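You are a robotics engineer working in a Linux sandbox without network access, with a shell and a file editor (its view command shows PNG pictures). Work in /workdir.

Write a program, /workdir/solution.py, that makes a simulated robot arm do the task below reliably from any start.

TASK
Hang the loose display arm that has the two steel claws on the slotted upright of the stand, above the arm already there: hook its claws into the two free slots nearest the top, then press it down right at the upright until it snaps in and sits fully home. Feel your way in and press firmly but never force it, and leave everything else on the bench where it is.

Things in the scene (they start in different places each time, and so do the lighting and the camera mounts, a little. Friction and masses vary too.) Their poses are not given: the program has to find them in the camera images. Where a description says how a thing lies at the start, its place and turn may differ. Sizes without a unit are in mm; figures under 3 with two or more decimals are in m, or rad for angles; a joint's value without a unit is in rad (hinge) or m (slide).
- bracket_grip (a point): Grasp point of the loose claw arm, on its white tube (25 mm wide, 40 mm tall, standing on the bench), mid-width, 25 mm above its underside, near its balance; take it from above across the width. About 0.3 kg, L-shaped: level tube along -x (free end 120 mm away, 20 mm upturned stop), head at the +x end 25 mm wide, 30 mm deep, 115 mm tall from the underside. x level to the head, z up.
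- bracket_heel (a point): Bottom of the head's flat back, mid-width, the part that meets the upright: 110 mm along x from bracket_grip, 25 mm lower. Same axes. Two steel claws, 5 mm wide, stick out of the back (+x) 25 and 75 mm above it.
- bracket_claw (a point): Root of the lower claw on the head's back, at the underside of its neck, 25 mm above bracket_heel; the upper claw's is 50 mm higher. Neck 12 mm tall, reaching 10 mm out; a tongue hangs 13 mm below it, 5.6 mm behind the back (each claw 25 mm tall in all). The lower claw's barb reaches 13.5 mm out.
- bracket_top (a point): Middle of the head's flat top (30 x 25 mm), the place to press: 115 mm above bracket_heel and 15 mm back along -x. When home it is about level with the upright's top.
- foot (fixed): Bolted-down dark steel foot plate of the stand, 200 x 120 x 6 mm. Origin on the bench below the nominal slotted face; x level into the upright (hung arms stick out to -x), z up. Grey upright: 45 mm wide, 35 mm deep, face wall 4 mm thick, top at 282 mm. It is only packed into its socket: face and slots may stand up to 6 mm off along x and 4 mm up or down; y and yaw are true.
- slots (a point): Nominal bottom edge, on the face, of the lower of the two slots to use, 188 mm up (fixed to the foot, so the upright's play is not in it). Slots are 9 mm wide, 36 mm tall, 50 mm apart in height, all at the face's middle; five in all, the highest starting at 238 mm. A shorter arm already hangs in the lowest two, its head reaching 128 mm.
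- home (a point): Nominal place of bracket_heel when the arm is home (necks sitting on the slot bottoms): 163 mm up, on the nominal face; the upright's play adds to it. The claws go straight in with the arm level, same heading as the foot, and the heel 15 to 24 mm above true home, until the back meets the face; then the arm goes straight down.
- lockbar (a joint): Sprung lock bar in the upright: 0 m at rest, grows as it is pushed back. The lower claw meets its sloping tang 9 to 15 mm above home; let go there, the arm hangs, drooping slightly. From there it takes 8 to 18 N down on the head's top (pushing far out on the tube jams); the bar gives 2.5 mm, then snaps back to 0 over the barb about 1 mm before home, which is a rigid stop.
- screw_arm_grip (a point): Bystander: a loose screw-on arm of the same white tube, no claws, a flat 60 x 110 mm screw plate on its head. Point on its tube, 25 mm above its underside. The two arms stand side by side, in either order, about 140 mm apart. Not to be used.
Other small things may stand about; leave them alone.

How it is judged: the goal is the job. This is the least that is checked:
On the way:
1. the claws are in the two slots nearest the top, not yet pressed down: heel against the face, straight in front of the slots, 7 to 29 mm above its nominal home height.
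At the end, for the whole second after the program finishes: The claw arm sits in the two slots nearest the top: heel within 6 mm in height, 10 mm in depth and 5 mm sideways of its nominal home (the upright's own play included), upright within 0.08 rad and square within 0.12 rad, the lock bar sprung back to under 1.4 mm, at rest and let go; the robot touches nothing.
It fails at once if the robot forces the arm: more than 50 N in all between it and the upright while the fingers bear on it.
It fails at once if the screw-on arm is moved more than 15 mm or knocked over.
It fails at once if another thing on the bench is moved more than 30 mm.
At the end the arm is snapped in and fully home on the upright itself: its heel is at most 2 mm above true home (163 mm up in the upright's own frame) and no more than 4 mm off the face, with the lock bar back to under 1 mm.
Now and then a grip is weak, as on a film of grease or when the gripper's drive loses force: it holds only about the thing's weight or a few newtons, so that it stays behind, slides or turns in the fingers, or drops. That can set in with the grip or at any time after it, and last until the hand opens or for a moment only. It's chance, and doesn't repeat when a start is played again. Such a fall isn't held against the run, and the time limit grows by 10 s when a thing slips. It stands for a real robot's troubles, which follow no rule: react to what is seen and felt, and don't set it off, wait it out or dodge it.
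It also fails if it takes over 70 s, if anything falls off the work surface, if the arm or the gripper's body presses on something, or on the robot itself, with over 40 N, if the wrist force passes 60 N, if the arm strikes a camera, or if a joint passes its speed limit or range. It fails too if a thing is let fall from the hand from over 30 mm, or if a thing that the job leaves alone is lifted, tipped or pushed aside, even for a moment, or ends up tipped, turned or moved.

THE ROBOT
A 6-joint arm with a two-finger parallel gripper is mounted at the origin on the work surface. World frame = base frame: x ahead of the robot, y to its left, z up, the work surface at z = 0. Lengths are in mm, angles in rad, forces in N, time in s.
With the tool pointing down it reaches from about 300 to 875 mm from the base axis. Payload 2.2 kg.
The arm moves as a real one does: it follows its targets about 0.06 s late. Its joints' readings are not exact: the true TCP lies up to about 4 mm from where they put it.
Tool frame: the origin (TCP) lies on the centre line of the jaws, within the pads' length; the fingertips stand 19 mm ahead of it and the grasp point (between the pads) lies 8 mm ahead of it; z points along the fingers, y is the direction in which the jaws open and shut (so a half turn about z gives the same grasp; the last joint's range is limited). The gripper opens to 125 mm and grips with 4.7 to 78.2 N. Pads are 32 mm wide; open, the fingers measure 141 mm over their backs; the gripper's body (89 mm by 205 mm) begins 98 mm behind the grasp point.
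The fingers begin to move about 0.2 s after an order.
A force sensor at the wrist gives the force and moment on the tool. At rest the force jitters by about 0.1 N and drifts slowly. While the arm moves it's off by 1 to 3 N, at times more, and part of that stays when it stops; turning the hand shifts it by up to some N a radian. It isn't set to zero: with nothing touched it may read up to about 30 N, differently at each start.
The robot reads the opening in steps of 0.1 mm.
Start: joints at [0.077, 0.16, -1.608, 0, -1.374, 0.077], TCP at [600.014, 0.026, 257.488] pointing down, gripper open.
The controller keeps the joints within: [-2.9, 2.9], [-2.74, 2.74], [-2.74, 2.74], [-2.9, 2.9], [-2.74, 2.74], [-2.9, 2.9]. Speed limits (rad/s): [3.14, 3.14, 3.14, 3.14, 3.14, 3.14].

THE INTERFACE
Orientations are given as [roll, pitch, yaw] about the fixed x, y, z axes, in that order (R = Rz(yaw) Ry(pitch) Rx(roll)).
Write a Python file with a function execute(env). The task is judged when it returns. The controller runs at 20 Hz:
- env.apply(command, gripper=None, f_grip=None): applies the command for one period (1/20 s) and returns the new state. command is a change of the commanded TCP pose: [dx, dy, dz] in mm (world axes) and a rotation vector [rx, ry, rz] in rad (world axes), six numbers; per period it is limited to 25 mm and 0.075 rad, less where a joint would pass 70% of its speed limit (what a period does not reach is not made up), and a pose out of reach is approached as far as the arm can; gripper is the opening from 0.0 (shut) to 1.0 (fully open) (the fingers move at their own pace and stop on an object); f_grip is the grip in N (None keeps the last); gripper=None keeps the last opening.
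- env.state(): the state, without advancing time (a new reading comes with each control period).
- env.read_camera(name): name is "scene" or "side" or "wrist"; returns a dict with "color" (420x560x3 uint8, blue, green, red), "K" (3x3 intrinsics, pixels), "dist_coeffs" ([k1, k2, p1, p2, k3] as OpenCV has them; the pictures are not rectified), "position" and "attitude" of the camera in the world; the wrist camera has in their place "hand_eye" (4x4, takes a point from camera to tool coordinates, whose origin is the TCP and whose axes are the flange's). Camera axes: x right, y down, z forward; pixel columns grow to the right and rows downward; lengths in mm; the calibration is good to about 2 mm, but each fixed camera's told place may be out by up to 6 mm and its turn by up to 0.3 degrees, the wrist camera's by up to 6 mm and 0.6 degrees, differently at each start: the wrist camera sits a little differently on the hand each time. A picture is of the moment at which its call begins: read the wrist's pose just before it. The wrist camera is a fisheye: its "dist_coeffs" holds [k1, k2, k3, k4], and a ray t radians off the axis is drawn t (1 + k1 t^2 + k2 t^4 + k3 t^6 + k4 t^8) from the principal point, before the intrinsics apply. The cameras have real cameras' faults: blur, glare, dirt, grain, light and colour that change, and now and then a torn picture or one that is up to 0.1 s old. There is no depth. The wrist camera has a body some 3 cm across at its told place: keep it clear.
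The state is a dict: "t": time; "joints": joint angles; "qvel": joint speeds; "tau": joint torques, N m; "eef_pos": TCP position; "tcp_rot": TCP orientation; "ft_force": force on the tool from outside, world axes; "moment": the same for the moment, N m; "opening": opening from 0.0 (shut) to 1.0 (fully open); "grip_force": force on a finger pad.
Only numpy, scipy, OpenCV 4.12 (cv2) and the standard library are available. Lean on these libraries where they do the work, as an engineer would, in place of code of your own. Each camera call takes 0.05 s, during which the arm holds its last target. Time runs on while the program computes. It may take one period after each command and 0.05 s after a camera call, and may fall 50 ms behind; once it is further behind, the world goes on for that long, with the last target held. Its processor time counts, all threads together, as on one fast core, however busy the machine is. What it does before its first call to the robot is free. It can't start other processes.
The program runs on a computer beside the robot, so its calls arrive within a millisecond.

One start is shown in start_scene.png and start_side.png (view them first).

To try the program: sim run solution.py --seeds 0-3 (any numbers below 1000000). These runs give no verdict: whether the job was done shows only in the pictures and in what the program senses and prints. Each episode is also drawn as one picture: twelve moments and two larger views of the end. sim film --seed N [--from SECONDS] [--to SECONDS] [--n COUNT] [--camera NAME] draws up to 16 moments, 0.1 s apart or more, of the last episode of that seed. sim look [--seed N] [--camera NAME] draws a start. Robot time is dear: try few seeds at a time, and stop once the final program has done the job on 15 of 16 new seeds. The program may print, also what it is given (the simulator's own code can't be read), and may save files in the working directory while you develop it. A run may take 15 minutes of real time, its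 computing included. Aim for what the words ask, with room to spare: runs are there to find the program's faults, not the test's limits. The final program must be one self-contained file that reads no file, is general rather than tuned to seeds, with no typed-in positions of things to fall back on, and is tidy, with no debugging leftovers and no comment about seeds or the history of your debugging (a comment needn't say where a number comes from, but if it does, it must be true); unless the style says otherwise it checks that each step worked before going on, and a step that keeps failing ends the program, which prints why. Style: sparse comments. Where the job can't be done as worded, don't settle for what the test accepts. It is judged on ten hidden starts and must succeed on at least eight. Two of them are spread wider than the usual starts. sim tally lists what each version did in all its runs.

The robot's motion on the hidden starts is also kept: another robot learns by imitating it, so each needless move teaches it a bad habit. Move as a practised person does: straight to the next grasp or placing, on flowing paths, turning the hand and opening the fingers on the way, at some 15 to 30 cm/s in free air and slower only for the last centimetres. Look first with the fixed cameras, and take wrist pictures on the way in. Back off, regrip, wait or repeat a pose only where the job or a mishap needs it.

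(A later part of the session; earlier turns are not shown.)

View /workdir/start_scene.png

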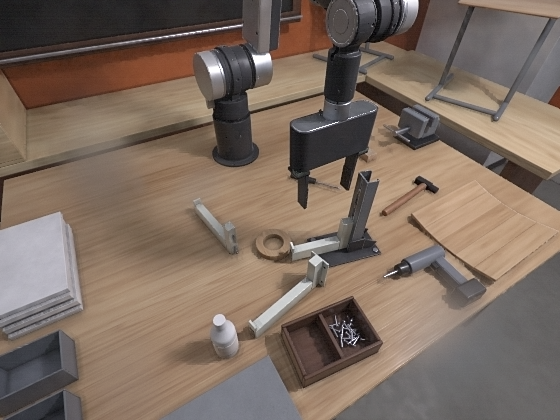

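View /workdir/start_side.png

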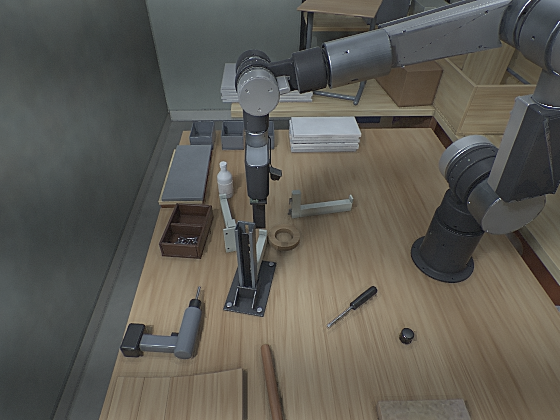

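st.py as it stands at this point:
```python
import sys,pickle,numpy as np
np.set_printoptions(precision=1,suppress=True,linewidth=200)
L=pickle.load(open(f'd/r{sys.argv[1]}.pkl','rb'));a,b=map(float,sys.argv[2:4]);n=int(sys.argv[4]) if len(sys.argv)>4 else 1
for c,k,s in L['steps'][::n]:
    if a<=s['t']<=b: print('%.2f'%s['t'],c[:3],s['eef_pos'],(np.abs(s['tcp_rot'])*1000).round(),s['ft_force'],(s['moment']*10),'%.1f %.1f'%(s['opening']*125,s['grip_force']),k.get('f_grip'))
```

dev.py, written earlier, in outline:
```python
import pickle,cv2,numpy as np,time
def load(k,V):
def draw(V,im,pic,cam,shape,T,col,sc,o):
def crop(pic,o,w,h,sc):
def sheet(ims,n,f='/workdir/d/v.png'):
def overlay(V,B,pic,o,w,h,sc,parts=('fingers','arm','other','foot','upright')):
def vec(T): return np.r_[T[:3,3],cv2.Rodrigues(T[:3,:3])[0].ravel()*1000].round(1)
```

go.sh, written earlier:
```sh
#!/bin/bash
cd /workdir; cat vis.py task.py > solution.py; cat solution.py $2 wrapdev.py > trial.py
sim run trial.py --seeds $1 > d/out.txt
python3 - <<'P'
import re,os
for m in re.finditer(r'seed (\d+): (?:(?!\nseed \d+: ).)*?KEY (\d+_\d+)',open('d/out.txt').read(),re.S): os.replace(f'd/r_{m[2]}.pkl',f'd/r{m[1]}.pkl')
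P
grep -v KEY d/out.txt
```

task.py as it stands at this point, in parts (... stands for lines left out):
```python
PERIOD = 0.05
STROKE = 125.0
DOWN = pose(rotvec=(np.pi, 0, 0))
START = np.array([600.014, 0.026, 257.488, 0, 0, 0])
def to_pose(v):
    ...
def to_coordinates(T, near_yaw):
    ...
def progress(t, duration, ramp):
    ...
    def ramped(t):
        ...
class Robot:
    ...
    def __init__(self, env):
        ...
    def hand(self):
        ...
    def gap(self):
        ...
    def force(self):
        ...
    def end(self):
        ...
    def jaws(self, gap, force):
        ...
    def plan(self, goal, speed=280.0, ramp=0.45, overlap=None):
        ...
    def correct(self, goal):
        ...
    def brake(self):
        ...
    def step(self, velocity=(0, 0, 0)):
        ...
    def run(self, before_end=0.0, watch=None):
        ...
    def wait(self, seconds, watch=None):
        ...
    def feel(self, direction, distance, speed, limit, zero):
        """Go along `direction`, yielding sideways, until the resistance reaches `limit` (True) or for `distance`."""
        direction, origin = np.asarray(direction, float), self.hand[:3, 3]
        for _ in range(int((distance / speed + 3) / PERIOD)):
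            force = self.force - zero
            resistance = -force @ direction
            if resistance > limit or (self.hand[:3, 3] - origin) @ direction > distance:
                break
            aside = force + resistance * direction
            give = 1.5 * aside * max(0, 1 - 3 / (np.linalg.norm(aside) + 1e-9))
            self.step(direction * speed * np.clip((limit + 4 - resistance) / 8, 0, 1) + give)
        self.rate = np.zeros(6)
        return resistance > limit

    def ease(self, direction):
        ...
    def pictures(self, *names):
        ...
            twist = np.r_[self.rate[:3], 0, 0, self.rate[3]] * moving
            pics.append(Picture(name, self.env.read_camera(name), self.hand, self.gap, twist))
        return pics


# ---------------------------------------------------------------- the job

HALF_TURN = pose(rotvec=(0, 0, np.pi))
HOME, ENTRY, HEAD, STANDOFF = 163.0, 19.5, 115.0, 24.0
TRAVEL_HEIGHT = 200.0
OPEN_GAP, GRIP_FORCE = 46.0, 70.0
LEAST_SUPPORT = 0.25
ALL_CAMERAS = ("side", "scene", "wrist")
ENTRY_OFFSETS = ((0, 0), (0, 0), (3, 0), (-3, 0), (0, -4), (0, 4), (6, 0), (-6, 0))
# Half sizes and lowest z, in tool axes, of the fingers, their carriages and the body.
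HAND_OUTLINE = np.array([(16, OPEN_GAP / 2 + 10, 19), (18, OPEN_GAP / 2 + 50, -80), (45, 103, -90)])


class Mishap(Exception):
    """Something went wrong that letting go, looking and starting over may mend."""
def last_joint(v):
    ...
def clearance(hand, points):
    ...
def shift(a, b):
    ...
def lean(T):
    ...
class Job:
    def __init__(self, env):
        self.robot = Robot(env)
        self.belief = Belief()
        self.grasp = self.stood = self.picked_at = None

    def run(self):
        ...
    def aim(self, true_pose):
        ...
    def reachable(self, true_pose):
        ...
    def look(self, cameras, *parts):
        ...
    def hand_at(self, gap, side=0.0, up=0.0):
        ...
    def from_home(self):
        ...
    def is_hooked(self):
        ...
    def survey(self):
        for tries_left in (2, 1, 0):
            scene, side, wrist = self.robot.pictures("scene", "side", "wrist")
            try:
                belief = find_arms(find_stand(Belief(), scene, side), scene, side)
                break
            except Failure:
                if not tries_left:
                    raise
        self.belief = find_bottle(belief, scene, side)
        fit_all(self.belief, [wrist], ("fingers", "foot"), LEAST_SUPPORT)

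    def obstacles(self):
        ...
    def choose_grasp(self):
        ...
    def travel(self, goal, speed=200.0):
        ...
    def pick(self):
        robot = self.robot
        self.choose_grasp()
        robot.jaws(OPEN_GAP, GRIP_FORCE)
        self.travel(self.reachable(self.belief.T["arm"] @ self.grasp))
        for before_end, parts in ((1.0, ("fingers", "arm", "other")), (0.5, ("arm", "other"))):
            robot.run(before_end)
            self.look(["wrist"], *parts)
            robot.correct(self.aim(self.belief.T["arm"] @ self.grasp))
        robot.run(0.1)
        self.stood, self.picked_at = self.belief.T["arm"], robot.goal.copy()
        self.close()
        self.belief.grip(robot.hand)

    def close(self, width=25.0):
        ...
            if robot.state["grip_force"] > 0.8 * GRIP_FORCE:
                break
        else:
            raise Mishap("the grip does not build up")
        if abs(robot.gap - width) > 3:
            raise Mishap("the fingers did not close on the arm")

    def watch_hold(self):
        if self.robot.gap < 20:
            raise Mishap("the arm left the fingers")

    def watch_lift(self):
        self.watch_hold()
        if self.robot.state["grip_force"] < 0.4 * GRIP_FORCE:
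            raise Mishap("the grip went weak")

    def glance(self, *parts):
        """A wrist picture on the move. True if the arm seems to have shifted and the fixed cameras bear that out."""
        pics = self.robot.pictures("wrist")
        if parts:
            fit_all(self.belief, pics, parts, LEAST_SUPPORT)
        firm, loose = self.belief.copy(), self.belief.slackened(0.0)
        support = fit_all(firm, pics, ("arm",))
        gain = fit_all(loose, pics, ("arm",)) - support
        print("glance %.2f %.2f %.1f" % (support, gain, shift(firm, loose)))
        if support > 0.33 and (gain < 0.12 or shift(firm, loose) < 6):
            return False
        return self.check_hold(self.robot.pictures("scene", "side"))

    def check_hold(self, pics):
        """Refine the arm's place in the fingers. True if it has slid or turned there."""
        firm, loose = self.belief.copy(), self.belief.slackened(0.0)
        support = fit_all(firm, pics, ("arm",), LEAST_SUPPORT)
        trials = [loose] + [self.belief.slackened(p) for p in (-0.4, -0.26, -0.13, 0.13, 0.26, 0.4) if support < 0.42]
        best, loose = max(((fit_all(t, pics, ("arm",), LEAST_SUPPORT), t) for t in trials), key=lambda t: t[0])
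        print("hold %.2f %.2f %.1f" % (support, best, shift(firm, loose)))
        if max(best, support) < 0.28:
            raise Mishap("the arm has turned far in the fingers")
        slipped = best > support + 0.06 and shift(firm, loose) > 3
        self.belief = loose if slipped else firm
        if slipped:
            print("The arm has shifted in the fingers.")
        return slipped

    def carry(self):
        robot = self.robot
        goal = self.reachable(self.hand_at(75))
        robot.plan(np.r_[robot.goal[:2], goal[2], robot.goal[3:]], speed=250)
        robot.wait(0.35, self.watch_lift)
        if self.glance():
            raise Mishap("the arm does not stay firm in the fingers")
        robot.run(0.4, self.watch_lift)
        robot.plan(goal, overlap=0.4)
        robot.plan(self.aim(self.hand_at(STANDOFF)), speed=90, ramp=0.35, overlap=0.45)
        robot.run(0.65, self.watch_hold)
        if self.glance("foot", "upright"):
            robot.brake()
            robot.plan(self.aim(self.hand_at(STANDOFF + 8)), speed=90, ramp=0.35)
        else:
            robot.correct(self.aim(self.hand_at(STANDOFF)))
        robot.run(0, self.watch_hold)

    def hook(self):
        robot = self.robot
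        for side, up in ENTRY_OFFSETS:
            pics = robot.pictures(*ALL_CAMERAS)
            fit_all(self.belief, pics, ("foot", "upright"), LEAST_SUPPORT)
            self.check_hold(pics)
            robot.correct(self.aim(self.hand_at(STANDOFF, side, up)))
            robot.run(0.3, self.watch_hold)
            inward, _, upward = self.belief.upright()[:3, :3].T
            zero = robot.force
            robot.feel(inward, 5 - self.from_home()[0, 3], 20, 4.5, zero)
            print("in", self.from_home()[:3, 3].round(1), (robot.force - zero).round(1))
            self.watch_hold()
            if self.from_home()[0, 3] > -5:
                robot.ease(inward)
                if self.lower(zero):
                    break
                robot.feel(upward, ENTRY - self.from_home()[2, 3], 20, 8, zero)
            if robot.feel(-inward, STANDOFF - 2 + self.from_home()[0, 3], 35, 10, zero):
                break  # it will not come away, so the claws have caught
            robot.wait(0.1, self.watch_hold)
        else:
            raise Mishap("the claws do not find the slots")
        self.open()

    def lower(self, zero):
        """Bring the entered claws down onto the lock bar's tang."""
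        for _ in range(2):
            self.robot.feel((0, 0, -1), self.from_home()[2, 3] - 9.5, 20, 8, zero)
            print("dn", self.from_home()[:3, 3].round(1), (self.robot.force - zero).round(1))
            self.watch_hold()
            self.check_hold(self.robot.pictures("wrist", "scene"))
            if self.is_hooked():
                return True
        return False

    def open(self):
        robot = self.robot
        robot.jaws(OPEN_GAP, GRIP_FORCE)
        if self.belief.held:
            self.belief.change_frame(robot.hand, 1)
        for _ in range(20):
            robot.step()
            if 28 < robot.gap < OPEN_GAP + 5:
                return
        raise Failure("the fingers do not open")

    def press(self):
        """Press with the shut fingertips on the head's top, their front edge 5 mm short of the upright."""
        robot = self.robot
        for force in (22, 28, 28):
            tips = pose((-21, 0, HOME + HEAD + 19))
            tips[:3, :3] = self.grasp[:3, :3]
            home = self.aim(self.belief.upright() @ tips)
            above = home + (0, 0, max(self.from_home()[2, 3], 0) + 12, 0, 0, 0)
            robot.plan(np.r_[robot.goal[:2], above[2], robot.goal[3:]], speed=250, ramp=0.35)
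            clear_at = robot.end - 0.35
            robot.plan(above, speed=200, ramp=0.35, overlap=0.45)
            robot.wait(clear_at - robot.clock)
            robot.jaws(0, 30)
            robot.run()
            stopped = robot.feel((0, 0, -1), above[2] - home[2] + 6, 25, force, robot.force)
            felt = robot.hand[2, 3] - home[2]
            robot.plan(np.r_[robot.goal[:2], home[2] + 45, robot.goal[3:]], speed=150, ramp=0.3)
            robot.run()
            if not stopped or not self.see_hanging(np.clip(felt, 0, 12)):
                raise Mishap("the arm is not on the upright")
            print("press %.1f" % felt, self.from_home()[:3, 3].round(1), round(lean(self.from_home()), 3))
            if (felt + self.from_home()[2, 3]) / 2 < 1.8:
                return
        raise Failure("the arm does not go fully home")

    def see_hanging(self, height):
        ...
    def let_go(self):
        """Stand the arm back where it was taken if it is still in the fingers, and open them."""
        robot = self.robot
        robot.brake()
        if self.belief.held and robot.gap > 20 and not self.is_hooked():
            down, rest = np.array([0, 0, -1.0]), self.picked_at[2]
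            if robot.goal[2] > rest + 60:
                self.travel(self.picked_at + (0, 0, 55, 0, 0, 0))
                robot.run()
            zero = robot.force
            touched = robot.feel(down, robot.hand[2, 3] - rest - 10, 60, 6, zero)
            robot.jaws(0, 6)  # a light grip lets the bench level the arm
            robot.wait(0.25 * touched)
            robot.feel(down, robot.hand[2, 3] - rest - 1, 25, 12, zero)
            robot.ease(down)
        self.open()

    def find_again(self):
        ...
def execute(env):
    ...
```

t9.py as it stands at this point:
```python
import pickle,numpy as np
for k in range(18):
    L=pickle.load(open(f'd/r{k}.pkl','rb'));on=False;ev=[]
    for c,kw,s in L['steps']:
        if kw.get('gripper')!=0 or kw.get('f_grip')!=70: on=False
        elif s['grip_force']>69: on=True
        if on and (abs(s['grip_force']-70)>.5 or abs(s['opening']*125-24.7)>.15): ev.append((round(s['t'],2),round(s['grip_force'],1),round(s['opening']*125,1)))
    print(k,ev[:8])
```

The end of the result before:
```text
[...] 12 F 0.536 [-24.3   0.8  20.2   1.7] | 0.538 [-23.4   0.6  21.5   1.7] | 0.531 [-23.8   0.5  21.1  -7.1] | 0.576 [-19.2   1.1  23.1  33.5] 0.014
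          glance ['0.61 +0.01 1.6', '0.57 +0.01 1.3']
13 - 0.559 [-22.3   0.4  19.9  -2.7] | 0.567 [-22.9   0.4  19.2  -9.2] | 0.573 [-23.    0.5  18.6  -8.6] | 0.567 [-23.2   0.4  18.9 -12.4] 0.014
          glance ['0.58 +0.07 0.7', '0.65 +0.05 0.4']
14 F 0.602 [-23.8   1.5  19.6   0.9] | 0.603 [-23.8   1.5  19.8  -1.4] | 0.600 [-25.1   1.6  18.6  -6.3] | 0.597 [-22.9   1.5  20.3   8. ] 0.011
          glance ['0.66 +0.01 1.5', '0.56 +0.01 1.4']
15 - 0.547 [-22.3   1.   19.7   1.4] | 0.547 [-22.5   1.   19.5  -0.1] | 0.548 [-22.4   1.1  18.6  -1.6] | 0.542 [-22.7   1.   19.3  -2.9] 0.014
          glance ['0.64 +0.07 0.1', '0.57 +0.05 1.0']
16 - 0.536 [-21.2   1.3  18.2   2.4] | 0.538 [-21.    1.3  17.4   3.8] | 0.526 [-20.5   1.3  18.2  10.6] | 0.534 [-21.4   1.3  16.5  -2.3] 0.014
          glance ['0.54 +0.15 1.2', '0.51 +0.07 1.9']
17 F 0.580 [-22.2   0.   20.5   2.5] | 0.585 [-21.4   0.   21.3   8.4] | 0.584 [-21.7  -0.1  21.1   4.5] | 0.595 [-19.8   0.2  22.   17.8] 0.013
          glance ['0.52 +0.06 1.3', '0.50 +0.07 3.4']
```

```bash
cd /workdir; python3 - <<'E'
s=open('task.py').read()
def rep(a,b,new):
    global s
    i=s.index(a);j=s.index(b,i);s=s[:i]+new+s[j:]
s=s.replace("ENTRY_OFFSETS = ((0, 0), (0, 0), (3, 0), (-3, 0), (0, -4), (0, 4), (6, 0), (-6, 0))","SEARCH_OFFSETS = ((0, 5), (0, -5), (3, 0), (-3, 0))")
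s=s.replace("self.grasp = self.stood = self.picked_at = None\n","self.grasp = self.stood = self.picked_at = None\n        self.shaken = False\n")
rep("    def watch_hold(","    def open(",'''    def watch_hold(self):
        self.shaken |= self.robot.state["grip_force"] < 0.9 * GRIP_FORCE
        if self.robot.gap < 20:
            raise Mishap("the arm left the fingers")

    def watch_lift(self):
        self.watch_hold()
        if self.shaken:
            raise Mishap("the grip went weak")

    def weigh_hold(self, pics, slides=(0,), slack=1.0):
        """Fit the arm as still firm in the fingers and as shifted: both beliefs, each with its edge strength."""
        def fitted(belief):
            return fit_all(belief, pics, ("arm",), LEAST_SUPPORT), belief

        firm = fitted(self.belief.copy())
        pitches = np.arange(-5, 6) * 0.08 if self.shaken or firm[0] < 0.38 else (0, -0.06, 0.06)
        trials = [fitted(self.belief.slackened(p, s, slack)) for s in slides for p in pitches]
        return firm, max(trials, key=lambda t: t[0])

    def glance(self, *parts):
        """A wrist picture on the move. True if the arm has plainly shifted in the fingers."""
        pics = self.robot.pictures("wrist")
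        if parts:
            fit_all(self.belief, pics, parts, LEAST_SUPPORT)
        (support, firm), (best, loose) = self.weigh_hold(pics)
        print("glance %.2f %.2f %.1f" % (support, best - support, shift(firm, loose)))
        return best > max(support + 0.1, 0.4) and shift(firm, loose) > 15

    def line_up(self, bumped):
        """Look at the upright and the held arm with all cameras. True if the arm has shifted in the fingers."""
        pics = self.robot.pictures(*ALL_CAMERAS)
        fit_all(self.belief, pics, ("foot", "upright"), LEAST_SUPPORT)
        (support, firm), (best, loose) = self.weigh_hold(pics, *(((-14, 0, 14), 5.0) if bumped else ()))
        print("hold %.2f %.3f %.1f" % (support, best - support, shift(firm, loose)))
        if max(best, support) < 0.3:
            raise Mishap("the arm has turned far in the fingers")
        sees_head = self.grasp[0, 0] > 0
        slipped = best > support + (0.03 if sees_head or self.shaken else 0.06) and shift(firm, loose) > 4
        self.belief, self.shaken = loose if slipped else firm, False
        if slipped:
            print("The arm has shifted in the fingers.")
        return slipped

    def carry(self):
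        robot = self.robot
        goal = self.reachable(self.hand_at(75))
        robot.plan(np.r_[robot.goal[:2], goal[2], robot.goal[3:]], speed=250)
        lifted_at = robot.end - 0.3
        robot.plan(goal, overlap=0.4)
        robot.plan(self.aim(self.hand_at(STANDOFF)), speed=90, ramp=0.35, overlap=0.45)
        robot.wait(lifted_at - robot.clock, self.watch_lift)
        if self.glance():
            raise Mishap("the arm does not stay firm in the fingers")
        robot.run(0.65, self.watch_hold)
        if self.glance("foot", "upright") or self.shaken:
            self.shaken = True
            robot.brake()
        else:
            robot.correct(self.aim(self.hand_at(STANDOFF)))
        robot.run(0, self.watch_hold)

    def hook(self):
        robot = self.robot
        offsets, entries = list(SEARCH_OFFSETS), 0
        for attempt in range(7):
            slipped = self.line_up(bumped=attempt > 0)
            if attempt and self.is_hooked():
                return self.open()
            if not (slipped or offsets):
                break
            offset = offsets.pop(0) if attempt and not slipped else (0, 0)
            target = self.aim(self.hand_at(STANDOFF, *offset))
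            if np.abs(target - robot.goal)[:3].max() < 6:
                robot.correct(target)
                robot.run(0.3, self.watch_hold)
            else:
                robot.plan(target, speed=90, ramp=0.25)
                robot.wait(robot.end - robot.clock + 0.1, self.watch_hold)
            inward, zero = self.belief.upright()[:3, 0], robot.force
            robot.feel(inward, 5 - self.from_home()[0, 3], 20, 4.5, zero)
            print("in", self.from_home()[:3, 3].round(1), (robot.force - zero).round(1))
            self.watch_hold()
            robot.ease(inward)
            if self.from_home()[0, 3] > -5:
                entries += 1
                if self.lower(zero):
                    return self.open()
            if robot.feel(-inward, STANDOFF - 2 + self.from_home()[0, 3], 25, 5, zero):
                print("tug", self.from_home()[:3, 3].round(1), (robot.force - zero).round(1))
                robot.ease(inward)
                return self.open()  # it will not come away, so the claws have caught
            robot.wait(0.1, self.watch_hold)
            if entries == 2:
                break
        raise Mishap("the claws do not hook in")

    def lower(self, zero):
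        """Bring the claws down onto the lock bar's tang. True if it went just as it should, so that they are hooked."""
        robot = self.robot
        entered = self.from_home()[:3, 3]
        blocked = robot.feel(DOWNWARD, 11.5, 20, 10, zero)
        print("dn", self.from_home()[:3, 3].round(1), (robot.force - zero).round(1))
        self.watch_hold()
        if not blocked and abs(entered[0]) < 2.2 and (robot.force - zero)[2] > 2.5:
            return True
        robot.ease(DOWNWARD)
        robot.wait(0.15, self.watch_hold)
        return False

''')
s=s.replace("HALF_TURN = pose","DOWNWARD = np.array([0, 0, -1.0])\nHALF_TURN = pose")
s=s.replace("down, rest = np.array([0, 0, -1.0]), self.picked_at[2]","rest = self.picked_at[2]").replace("feel(down,","feel(DOWNWARD,").replace("ease(down)","ease(DOWNWARD)").replace("feel((0, 0, -1),","feel(DOWNWARD,")
s=s.replace("direction, origin = np.asarray(direction, float), self.hand[:3, 3]","origin = self.hand[:3, 3]")
s=s.replace("        self.belief.grip(robot.hand)\n","        self.belief.grip(robot.hand)\n        self.shaken = False\n")
s=s.replace('fit_all(self.belief, [wrist], ("fingers", "foot")','fit_all(self.belief, [wrist], ("fingers", "foot")')
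open('task.py','w').write(s)
E
./go.sh 6,9,18-23 | grep -v -e drawn -e printed | sed 's/(forces.*limit)//' | tr -s ' ' | tr '\n' '|' | sed 's/seed /\nseed /g'
```

```text

seed 6: ran (14.24 s, 0.29 s of it while the program computed)| peaks : {'wrist_N': 28.31, 'joint_speed': 0.51}| glance 0.38 0.05 8.9| glance 0.39 0.03 4.0| hold 0.54 0.004 2.2| in [ 3.1 -0.2 19.3] [-1.1 -6.1 2.2]| dn [ 1.9 -0.5 7.2] [-0.2 -5.1 4.5]| tug [1.8 0.4 6.8] [ 0.5 7.5 -3.9]| hanging 0.51| press 0.4 [ 0. 0.8 -1. ] 0.017| The arm is hung and pressed home.|
seed 9: ran (12.67 s, 0.33 s of it while the program computed)| peaks : {'wrist_N': 26.23, 'joint_speed': 0.55}| glance 0.64 0.01 2.9| glance 0.59 0.07 5.6| hold 0.59 0.021 2.5| in [ 0.8 0.3 19.4] [ 0.3 -5.3 0.6]| dn [-0.2 -0.4 7.5] [ 0.3 -4.1 4.4]| hanging 0.62| press -3.2 [ 1. 0.7 -2. ] 0.019| The arm is hung and pressed home.|
seed 18: ran (30.88 s, 0.48 s of it while the program computed)| peaks : {'wrist_N': 27.65, 'joint_speed': 0.55}| glance 0.60 0.03 4.4| glance 0.60 0.02 3.0| hold 0.55 0.003 1.7| in [-0.2 0. 19. ] [-1.6 -5.1 2.4]| dn [-0.2 -0.1 8. ] [-0.8 -1.9 1.6]| hold 0.46 0.102 5.9| The arm has shifted in the fingers.| in [-0.3 0.1 19.1] [-0.6 -5.3 2.3]| dn [-0.3 0. 7.9] [-0.2 -2. 2.3]| Mishap: the claws do not hook in| again [0.53]| glance 0.58 0.01 3.1| glance 0.58 0.02 2.4| hold 0.54 0.015 2.2| in [-0.6 -0.1 18.9] [-1.9 -6. 2.6]| dn [-1.2 -0.4 7.5] [-1.8 -4.8 5.1]| hanging 0.51| press -1.2 [-0.5 0.1 -1. ] 0.016| The arm is hung and pressed home.|
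seed 19: ran (31.36 s, 0.51 s of it while the program computed)| peaks : {'wrist_N': 26.77, 'joint_speed': 0.29}| glance 0.60 0.01 2.5| glance 0.56 0.01 1.9| hold 0.59 -0.001 0.6| in [-0.6 -0.4 19.4] [-0.5 -4.7 2.3]| dn [-0.6 -0. 8. ] [-1. -2.3 2.1]| hold 0.46 0.113 6.0| The arm has shifted in the fingers.| in [-0.5 0.1 19.3] [-1.1 -6.2 2.6]| dn [-0.6 0. 8. ] [-0.7 -2. 2.4]| Mishap: the claws do not hook in| again [0.56]| glance 0.58 0.03 3.0| glance 0.56 0.01 3.2| hold 0.58 0.005 1.2| in [-0.6 -0.3 19.2] [-1.8 -5.4 2.9]| dn [-1.5 -0.5 7.4] [-1.5 -4.4 5.1]| hanging 0.61| press 0.5 [ 0.7 -0.7 -0.8] 0.02| The arm is hung and pressed home.|
seed 20: ran (13.06 s, 0.36 s of it while the program computed)| peaks : {'wrist_N': 27.85, 'joint_speed': 0.47}| glance 0.52 0.01 8.9| glance 0.59 0.04 8.1| hold 0.55 0.009 1.6| in [-0.9 -0. 19.4] [-0.5 -6.4 2.3]| dn [-1.8 -0.6 7.3] [ 0.2 -4.7 4.3]| hanging 0.62| press -0.4 [-0.5 -0. -1.2] 0.018| The arm is hung and pressed home.|
seed 21: ran (12.95 s, 0.35 s of it while the program computed)| peaks : {'wrist_N': 26.37, 'joint_speed': 0.39}| glance 0.64 0.03 2.9| glance 0.67 -0.00 2.3| hold 0.55 0.010 2.0| in [-0.5 0.1 19.4] [-1.3 -4.9 2. ]| dn [-1.6 -0.6 7.2] [-0.6 -5.2 4.8]| hanging 0.57| press -0.7 [-0.7 0.4 -0.6] 0.015| The arm is hung and pressed home.|
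seed 22: ran (12.77 s, 0.23 s of it while the program computed)| peaks : {'wrist_N': 26.44, 'joint_speed': 0.39}| glance 0.54 0.05 3.4| glance 0.61 0.05 4.5| hold 0.56 0.005 1.2| in [-0.2 -0.4 19.8] [ 0.3 -6.1 0.7]| dn [-1.5 -0.4 8.3] [ 0.4 -4.5 4.1]| hanging 0.62| press -0.0 [ 0.5 0.4 -1.7] 0.022| The arm is hung and pressed home.|
seed 23: ran (13.87 s, 0.33 s of it while the program computed)| peaks : {'wrist_N': 25.41, 'joint_speed': 0.49}| glance 0.33 0.05 13.8| glance 0.47 0.02 12.0| hold 0.53 0.009 2.3| in [ 0.4 0.1 19.2] [-1.4 -5.7 0.9]| dn [-0.8 -0.4 7. ] [-0. -4.1 2.2]| tug [-0.8 0.1 5.9] [ 2.6 4.9 -6.2]| hanging 0.58| press -0.6 [-0.7 0.1 -0. ] 0.02| The arm is hung and pressed home.|8 run|
```

```bash
cd /workdir; python3 st.py 18 7.6 11; echo; python3 st.py 21 7.4 9.2; python3 - <<'E'
import pickle,cv2,numpy as np
from dev import sheet
ims=[]
for k in (18,19):
    L=pickle.load(open(f'd/r{k}.pkl','rb'))
    w=[p for p in L['pics'] if p[0]=='wrist'][3:8]
    for p in w:
        im=cv2.resize(p[2]['color'][90:230,250:330],None,fx=4.5,fy=4.5,interpolation=cv2.INTER_CUBIC);cv2.putText(im,'%d %.1f'%(k,p[1]),(5,20),0,.7,(255,0,0),2);ims.append(im)
sheet(ims,5)
E
```

View /workdir/d/v.png

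```text
7.60 [0.3 1.  0. ] [483.7 193.4 221.8] [3137.    2. 1315.] [-5.4 -9.6 -3. ] [-0.9  0.8  2.2] 24.7 70.0 70.0
7.65 [0.3 1.  0. ] [484.  194.4 221.8] [3137.    2. 1315.] [-5.2 -9.6 -2.4] [-0.7  0.6  2.3] 24.7 70.0 70.0
7.70 [0.3 1.  0. ] [484.3 195.4 221.9] [3138.    2. 1316.] [-5.5 -9.5 -2.7] [-0.7  0.7  2.4] 24.7 70.0 70.0
7.75 [0.3 1.  0. ] [484.6 196.3 221.9] [3138.    2. 1316.] [-4.9 -9.5 -2.5] [-0.8  0.7  2.3] 24.7 70.0 70.0
7.80 [0.3 1.  0. ] [484.9 197.3 221.9] [3138.    3. 1316.] [-5.2 -9.5 -2.8] [-0.8  0.7  2.2] 24.7 70.0 70.0
7.85 [0.3 1.  0. ] [485.1 198.2 221.9] [3138.    3. 1316.] [-5.2 -9.7 -2.6] [-0.7  0.6  2.3] 24.7 70.0 70.0
7.90 [0.3 1.  0. ] [485.4 199.2 221.9] [3138.    3. 1316.] [-5.2 -9.6 -2.8] [-0.8  0.7  2.3] 24.7 70.0 70.0
7.95 [0.3 1.  0. ] [485.6 200.1 221.9] [3138.    3. 1316.] [ -5.8 -10.4  -2.8] [-0.8  0.7  2.4] 24.7 70.0 70.0
8.00 [0.3 1.  0. ] [485.9 201.1 221.9] [3138.    3. 1316.] [ -5.4 -10.   -2.9] [-0.7  0.6  2.3] 24.7 70.0 70.0
8.05 [0.3 1.  0. ] [486.2 202.  221.9] [3138.    3. 1316.] [ -5.3 -10.1  -2.5] [-0.8  0.8  2.3] 24.7 70.0 70.0
8.10 [0.3 1.  0. ] [486.4 203.  221.9] [3138.    3. 1316.] [-5.3 -9.5 -2.6] [-0.7  0.7  2.3] 24.7 70.0 70.0
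8.15 [0.3 1.  0. ] [486.7 203.9 221.9] [3138.    3. 1316.] [-5.6 -9.6 -2.4] [-0.8  0.7  2.2] 24.7 70.0 70.0
8.20 [0.3 1.  0. ] [486.9 204.9 221.9] [3138.    3. 1316.] [-5.6 -9.6 -2.3] [-0.8  0.6  2.1] 24.7 70.0 70.0
8.25 [0.3 1.  0. ] [487.2 205.9 221.9] [3138.    3. 1316.] [ -5.8 -10.   -2.6] [-0.8  0.7  2.2] 24.7 70.0 70.0
8.30 [0.3 1.  0. ] [487.5 206.8 221.9] [3138.    3. 1316.] [ -5.6 -10.   -2.8] [-0.9  0.7  2.3] 24.7 70.0 70.0
8.35 [0.3 1.  0. ] [487.7 207.8 221.9] [3138.    3. 1316.] [-5.4 -9.7 -2.6] [-0.8  0.6  2.3] 24.7 70.0 70.0
8.40 [0.3 1.  0. ] [488.  208.8 221.9] [3138.    3. 1316.] [ -5.6 -10.   -2.6] [-0.8  0.7  2.3] 24.7 70.0 70.0
8.45 [0.3 1.  0. ] [488.2 209.7 221.9] [3138.    3. 1316.] [-5.4 -9.7 -2.9] [-0.8  0.6  2.2] 24.7 70.0 70.0
8.50 [0.3 1.  0. ] [488.5 210.7 221.9] [3138.    3. 1316.] [ -5.2 -10.2  -2.8] [-0.8  0.8  2.4] 24.7 70.0 70.0
8.55 [0.3 1.  0. ] [488.6 210.8 221.9] [3138.    5. 1316.] [ -6.3 -12.4  -1.3] [-7.   3.4  2.7] 24.7 70.0 70.0
8.60 [0.2 0.7 0. ] [488.7 210.8 221.9] [3138.    7. 1317.] [ -7.2 -15.1  -0. ] [-12.7   5.4   3. ] 24.7 70.0 70.0
8.65 [-0.7 -2.8 -1. ] [488.8 210.8 221.9] [3138.    8. 1317.] [ -7.7 -15.7   0.6] [-15.4   6.3   3. ] 24.7 70.0 70.0
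8.70 [-0.1 -0.2 -1. ] [488.8 210.8 221.6] [3138.    6. 1317.] [ -6.8 -13.3  -0.9] [-8.   3.8  2.7] 24.7 70.0 70.0
8.75 [-0. -0. -1.] [489.  210.7 221.1] [3139.    5. 1318.] [ -6.5 -12.   -1.1] [-6.5  3.5  2.8] 24.7 70.0 70.0
8.80 [ 0.  0. -1.] [489.2 210.6 220.1] [3140.    4. 1317.] [ -5.5 -12.5  -1.7] [-7.1  2.1  2.3] 24.7 70.0 70.0
8.85 [ 0.  0. -1.] [489.  210.7 219. ] [3140.    4. 1317.] [ -5.6 -12.8  -2. ] [-8.  2.  2.] 24.7 70.0 70.0
8.90 [ 0.  0. -1.] [488.9 210.7 218.3] [3140.    3. 1317.] [ -6.2 -13.   -1.1] [-8.4  2.6  2.1] 24.7 70.0 70.0
8.95 [-0. -0. -1.] [488.9 210.7 217.3] [3140.    3. 1317.] [ -6.1 -13.3  -0.8] [-8.3  2.5  2.3] 24.7 70.0 70.0
9.00 [-0. -0. -1.] [488.8 210.7 216. ] [3140.    3. 1317.] [ -5.9 -13.4  -1.1] [-7.9  2.3  2.2] 24.7 70.0 70.0
9.05 [-0. -0. -1.] [488.7 210.7 214.7] [3140.    3. 1317.] [ -6.4 -12.4  -0.9] [-7.3  2.1  2.1] 24.7 70.0 70.0
9.10 [ 0.  0. -1.] [488.7 210.7 213.6] [3139.    2. 1317.] [ -6.4 -12.8  -0.6] [-6.4  2.4  2.5] 24.7 70.0 70.0
9.15 [ 0.  0. -1.] [488.7 210.7 212.6] [3139.    2. 1317.] [ -6.  -12.5  -0.3] [-6.4  2.5  2.4] 24.7 70.0 70.0
9.20 [ 0.  0. -1.] [488.7 210.6 211.5] [3139.    2. 1316.] [ -6.1 -12.9  -1.3] [-6.   2.5  2.4] 24.7 70.0 70.0
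9.25 [-0. -0. -1.] [488.7 210.6 210.4] [3139.    2. 1316.] [ -6.4 -11.9  -0.8] [-5.7  2.3  2.4] 24.7 70.0 70.0
9.30 [0.  0.  1.4] [488.6 210.6 209.4] [3139.    2. 1316.] [ -5.3 -11.7  -1.1] [-5.   1.   2.3] 24.7 70.0 70.0
9.35 [0. 0. 0.] [488.5 210.6 209.2] [3139.    2. 1316.] [ -5.4 -11.5  -2.2] [-5.2  0.7  2. ] 24.7 70.0 70.0
9.40 [0. 0. 0.] [488.6 210.6 209.5] [3139.    2. 1316.] [ -5.8 -11.5  -2.3] [-6.4  1.6  2.1] 24.7 70.0 70.0
9.45 [-0.3 -1.2 -0. ] [488.6 210.6 209.3] [3139.    2. 1316.] [ -5.8 -11.6  -1.5] [-4.6  1.1  2. ] 24.7 70.0 70.0
9.50 [-0.3 -1.2 -0. ] [488.7 210.5 209.4] [3139.    1. 1317.] [-5.1 -9.6 -2.9] [-0.6  0.5  2.3] 24.7 70.0 70.0
9.55 [-0.3 -1.2 -0. ] [488.5 209.7 209.7] [3139.    0. 1316.] [-5.7 -9.3 -2.2] [-0.2  0.8  2.3] 24.7 70.0 70.0
9.60 [-0.3 -1.2 -0. ] [488.2 208.2 210. ] [3139.    0. 1316.] [-5.6 -9.9 -2.1] [-1.   0.4  2.3] 24.7 70.0 70.0
9.65 [-0.3 -1.2 -0. ] [487.7 206.8 210.1] [3139.    0. 1316.] [-4.8 -9.8 -2.4] [-0.7  0.6  2.3] 24.7 70.0 70.0
9.70 [-0.3 -1.2 -0. ] [487.1 205.4 210.1] [3138.    1. 1316.] [-5.2 -9.9 -2.7] [-0.8  0.8  2.2] 24.7 70.0 70.0
9.75 [-0.3 -1.2 -0. ] [486.7 204.  210.2] [3138.    1. 1316.] [-5.7 -9.9 -2.8] [-0.9  0.6  2.1] 24.7 70.0 70.0
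9.80 [-0.3 -1.2 -0. ] [486.4 202.7 210.2] [3138.    1. 1316.] [-5.4 -9.  -3. ] [-0.8  0.6  2.2] 24.7 70.0 70.0
9.85 [-0.3 -1.2 -0. ] [486.  201.4 210.3] [3138.    1. 1316.] [-5.6 -8.9 -2.7] [-0.6  0.8  2.1] 24.7 70.0 70.0
9.90 [-0.3 -1.2 -0. ] [485.7 200.  210.3] [3138.    1. 1316.] [-5.2 -9.7 -2.2] [-0.8  0.6  2.2] 24.7 70.0 70.0
9.95 [-0.3 -1.2 -0. ] [485.4 198.7 210.4] [3138.    2. 1316.] [-5.1 -9.6 -2.5] [-0.8  0.6  2.3] 24.7 70.0 70.0
10.00 [-0.3 -1.2 -0. ] [485.1 197.4 210.4] [3138.    2. 1316.] [-5.  -9.5 -2.6] [-0.8  0.7  2.3] 24.7 70.0 70.0
10.05 [-0.3 -1.2 -0. ] [484.8 196.2 210.4] [3138.    2. 1316.] [-5.3 -9.8 -2.5] [-0.8  0.7  2.3] 24.7 70.0 70.0
10.10 [-0.3 -1.2 -0. ] [484.5 194.9 210.4] [3138.    2. 1316.] [-5.4 -9.4 -2.5] [-0.8  0.7  2.3] 24.7 70.0 70.0
10.15 [-0.3 -1.2 -0. ] [484.1 193.6 210.4] [3138.    2. 1316.] [-5.5 -9.6 -2.2] [-0.7  0.7  2.2] 24.7 70.0 70.0
10.20 [-0.3 -1.2 -0. ] [483.8 192.4 210.4] [3138.    2. 1316.] [ -5.4 -10.   -2.5] [-0.7  0.6  2.3] 24.7 70.0 70.0
10.25 [-0.3 -1.2 -0. ] [483.5 191.2 210.4] [3138.    2. 1316.] [-5.4 -9.8 -2.7] [-0.7  0.8  2.2] 24.7 70.0 70.0
10.30 [-0.3 -1.2 -0. ] [483.2 189.9 210.4] [3138.    2. 1316.] [-5.6 -9.6 -2.9] [-0.8  0.6  2.2] 24.7 70.0 70.0
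10.35 [-0.3 -1.2 -0. ] [482.9 188.7 210.4] [3138.    2. 1316.] [-5.8 -9.8 -2.6] [-0.8  0.7  2.3] 24.7 70.0 70.0
10.40 [0. 0. 0.] [482.6 187.5 210.4] [3138.    3. 1316.] [ -5.7 -10.1  -2.6] [-1.1  0.9  2.1] 24.7 70.0 70.0
10.45 [0. 0. 0.] [482.4 186.8 210.5] [3138.    3. 1315.] [ -5.7 -10.7  -2.6] [-1.8  1.1  2.2] 24.7 70.0 70.0
10.78 [0.  0.  0.1] [482.4 187.  210.5] [3138.    3. 1316.] [-5.2 -9.7 -3. ] [-0.7  0.8  2.1] 24.7 70.0 70.0
10.83 [0.  0.1 0.5] [482.4 187.  210.4] [3138.    3. 1316.] [-5.1 -9.1 -2.8] [-0.5  0.6  2.2] 24.7 70.0 70.0
10.88 [0.1 0.2 1.2] [482.2 186.6 210.5] [3138.    4. 1315.] [-4.7 -9.6 -2.9] [-0.3 -0.   2.1] 24.7 70.0 70.0
10.93 [0.1 0.2 1.8] [481.6 185.9 211. ] [3137.   10. 1314.] [ -5.4 -10.3  -3.9] [-1.5  1.   2.2] 24.7 70.0 70.0
10.98 [0.1 0.3 2.2] [481.4 185.9 212.4] [3136.   16. 1314.] [ -5.8 -10.4  -4.5] [-1.1  1.2  2.1] 24.7 70.0 70.0

7.40 [ 0.2  1.  -0. ] [484.2  20.4 219.2] [3137.    0. 1328.] [-6.1  5.6 -4.1] [-1.6 -1.2 -3.2] 24.7 70.0 70.0
7.45 [ 0.2  1.  -0. ] [484.5  21.4 219.2] [3137.    0. 1328.] [-6.3  5.8 -4.5] [-1.5 -1.2 -3.3] 24.7 70.0 70.0
7.50 [ 0.2  1.  -0. ] [484.7  22.4 219.2] [3137.    0. 1328.] [-6.2  6.  -4.5] [-1.6 -1.3 -3.3] 24.7 70.0 70.0
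7.55 [ 0.2  1.  -0. ] [485.   23.3 219.2] [3137.    0. 1328.] [-6.2  5.9 -4.2] [-1.7 -1.2 -3.3] 24.7 70.0 70.0
7.60 [ 0.2  1.  -0. ] [485.2  24.4 219.2] [3137.    0. 1328.] [-6.5  6.2 -4. ] [-1.5 -1.1 -3.2] 24.7 70.0 70.0
7.65 [ 0.2  1.  -0. ] [485.3  25.  219.2] [3137.    1. 1328.] [-6.7  4.7 -3.4] [-7.6  0.1 -3.5] 24.7 70.0 70.0
7.70 [ 0.2  0.9 -0. ] [485.3  25.  219.3] [3137.    2. 1327.] [-7.9  1.1 -2.4] [-12.9   2.3  -3.4] 24.7 70.0 70.0
7.75 [-0.6 -2.4 -1. ] [485.4  25.  219.4] [3137.    4. 1328.] [-8.5 -0.3 -1. ] [-16.9   3.8  -3.4] 24.7 70.0 70.0
7.80 [-0.1 -0.3 -1. ] [485.5  25.  219.3] [3137.    2. 1329.] [-8.7  2.3 -2.2] [-10.2   3.5  -3. ] 24.7 70.0 70.0
7.85 [-0.  -0.1 -1. ] [486.   24.8 218.7] [3138.    1. 1329.] [-7.2  3.5 -2.8] [-8.2  1.9 -2.9] 24.7 70.0 70.0
7.90 [ 0.  0. -1.] [486.3  24.7 217.9] [3139.    1. 1329.] [-7.5  3.1 -2.7] [-9.   1.5 -3.4] 24.7 70.0 70.0
7.95 [-0. -0. -1.] [486.4  24.7 216.9] [3140.    1. 1329.] [-7.4  2.8 -2.8] [-9.7  0.9 -3.6] 24.7 70.0 70.0
8.00 [-0. -0. -1.] [486.3  24.7 215.6] [3140.    1. 1328.] [-7.2  2.8 -2.7] [-9.9  0.4 -3.9] 24.7 70.0 70.0
8.05 [-0. -0. -1.] [486.1  24.8 214.3] [3139.    0. 1328.] [-7.2  2.5 -3. ] [-9.5  0.3 -3.7] 24.7 70.0 70.0
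8.10 [-0. -0. -1.] [485.8  24.8 213. ] [3139.    0. 1328.] [-7.4  3.1 -3.4] [-8.9  0.2 -3.9] 24.7 70.0 70.0
8.15 [ 0.  0. -1.] [485.7  24.8 211.9] [3138.    0. 1328.] [-7.1  2.9 -1.9] [-7.5  0.2 -3.4] 24.7 70.0 70.0
8.20 [-0. -0. -1.] [485.8  24.6 211.1] [3139.    0. 1329.] [-7.3  2.4 -0.3] [-7.8  0.9 -3.1] 24.7 70.0 70.0
8.25 [-0.  -0.1 -1. ] [485.8  24.3 210.2] [3139.    0. 1328.] [-7.5  1.4  0.1] [-8.9  1.1 -3.2] 24.7 70.0 70.0
8.30 [-0.  -0.1 -1. ] [485.7  24.2 209.2] [3139.    0. 1328.] [-7.3  1.4  0.1] [-9.1  1.  -3.2] 24.7 70.0 70.0
8.35 [-0.  -0.1 -1. ] [485.7  24.  208.1] [3139.    0. 1328.] [-7.5  1.2  0.3] [-9.3  0.8 -3.4] 24.7 70.0 70.0
8.40 [-0.  -0.1 -1. ] [485.6  23.7 206.9] [3138.    0. 1328.] [-7.3  0.9  0.4] [-9.6  0.7 -3.4] 24.7 70.0 70.0
8.45 [0. 0. 0.] [485.5  23.7 205.9] [3138.    0. 1327.] [-7.2  1.7 -1.5] [-9.5  0.4 -3.3] 24.7 70.0 70.0
8.50 [0. 0. 0.] [485.1  23.6 204.7] [3137.    0. 1326.] [-6.6  1.6 -3.4] [-10.9  -2.3  -5.3] 24.7 70.0 70.0
8.55 [0. 0. 0.] [485.   23.6 204.5] [3137.    1. 1326.] [-6.2  2.2 -3.9] [-12.8  -1.1  -4.7] 24.7 70.0 70.0
8.60 [0. 0. 0.] [485.1  23.6 204.6] [3137.    1. 1327.] [-6.2  1.6 -4.5] [-14.3  -0.8  -4.6] 24.7 70.0 70.0
8.65 [0. 0. 0.] [485.4  25.2 204.7] [3137.    3. 1328.] [-6.1  6.  -1.5] [-0.9 -1.7 -3.3] 30.7 0.0 70.0
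8.70 [0.  0.  0.2] [485.5  25.8 205.1] [3137.    4. 1328.] [-6.3  6.5 -0.4] [-0.5 -1.  -3.3] 40.0 0.0 70.0
8.75 [0.  0.  1.4] [485.4  25.3 204.8] [3137.    4. 1327.] [-6.2  5.3 -1.4] [-1.8 -1.8 -3.4] 43.9 0.0 70.0
8.80 [0.  0.  3.6] [484.5  25.6 204.6] [3135.    3. 1328.] [-6.2  6.6 -2.7] [-0.5 -1.8 -3.3] 45.2 0.0 70.0
8.85 [0.  0.  6.3] [483.2  25.3 206.8] [3132.    2. 1327.] [-7.1  5.9 -3.6] [-1.4 -1.2 -3.3] 45.7 0.0 70.0
8.90 [0.  0.  8.9] [482.7  25.  212.3] [3131.    1. 1327.] [-6.9  5.5 -2.8] [-1.3 -1.3 -3.3] 45.9 0.0 70.0
8.95 [ 0.   0.  11.1] [483.1  25.  221.3] [3131.    1. 1328.] [-6.3  6.  -2.9] [-0.9 -1.2 -3.5] 46.0 0.0 70.0
9.00 [ 0.   0.  12.3] [484.   24.9 233. ] [3134.    1. 1328.] [-5.5  5.4 -1.3] [-1.5 -1.6 -3.4] 46.0 0.0 70.0
9.05 [ 0.1  0.2 12.5] [484.7  25.  245.9] [3136.    2. 1328.] [-6.5  5.3 -1.5] [-1.  -1.5 -3.5] 46.0 0.0 70.0
9.10 [ 0.3  1.2 12.5] [485.3  25.1 259.2] [3137.    3. 1328.] [-6.1  4.6 -1. ] [-1.1 -1.2 -3.4] 46.0 0.0 70.0
9.15 [ 0.7  3.  12.2] [485.8  25.4 272.3] [3138.    2. 1326.] [-5.4  6.2  0.2] [-2.3 -1.1 -3.5] 46.0 0.0 30
9.20 [ 1.3  5.1 10.9] [486.6  27.4 284.9] [3139.    2. 1325.] [-5.4  6.2 -0.1] [-2.6 -0.8 -3.4] 46.0 0.0 30
```

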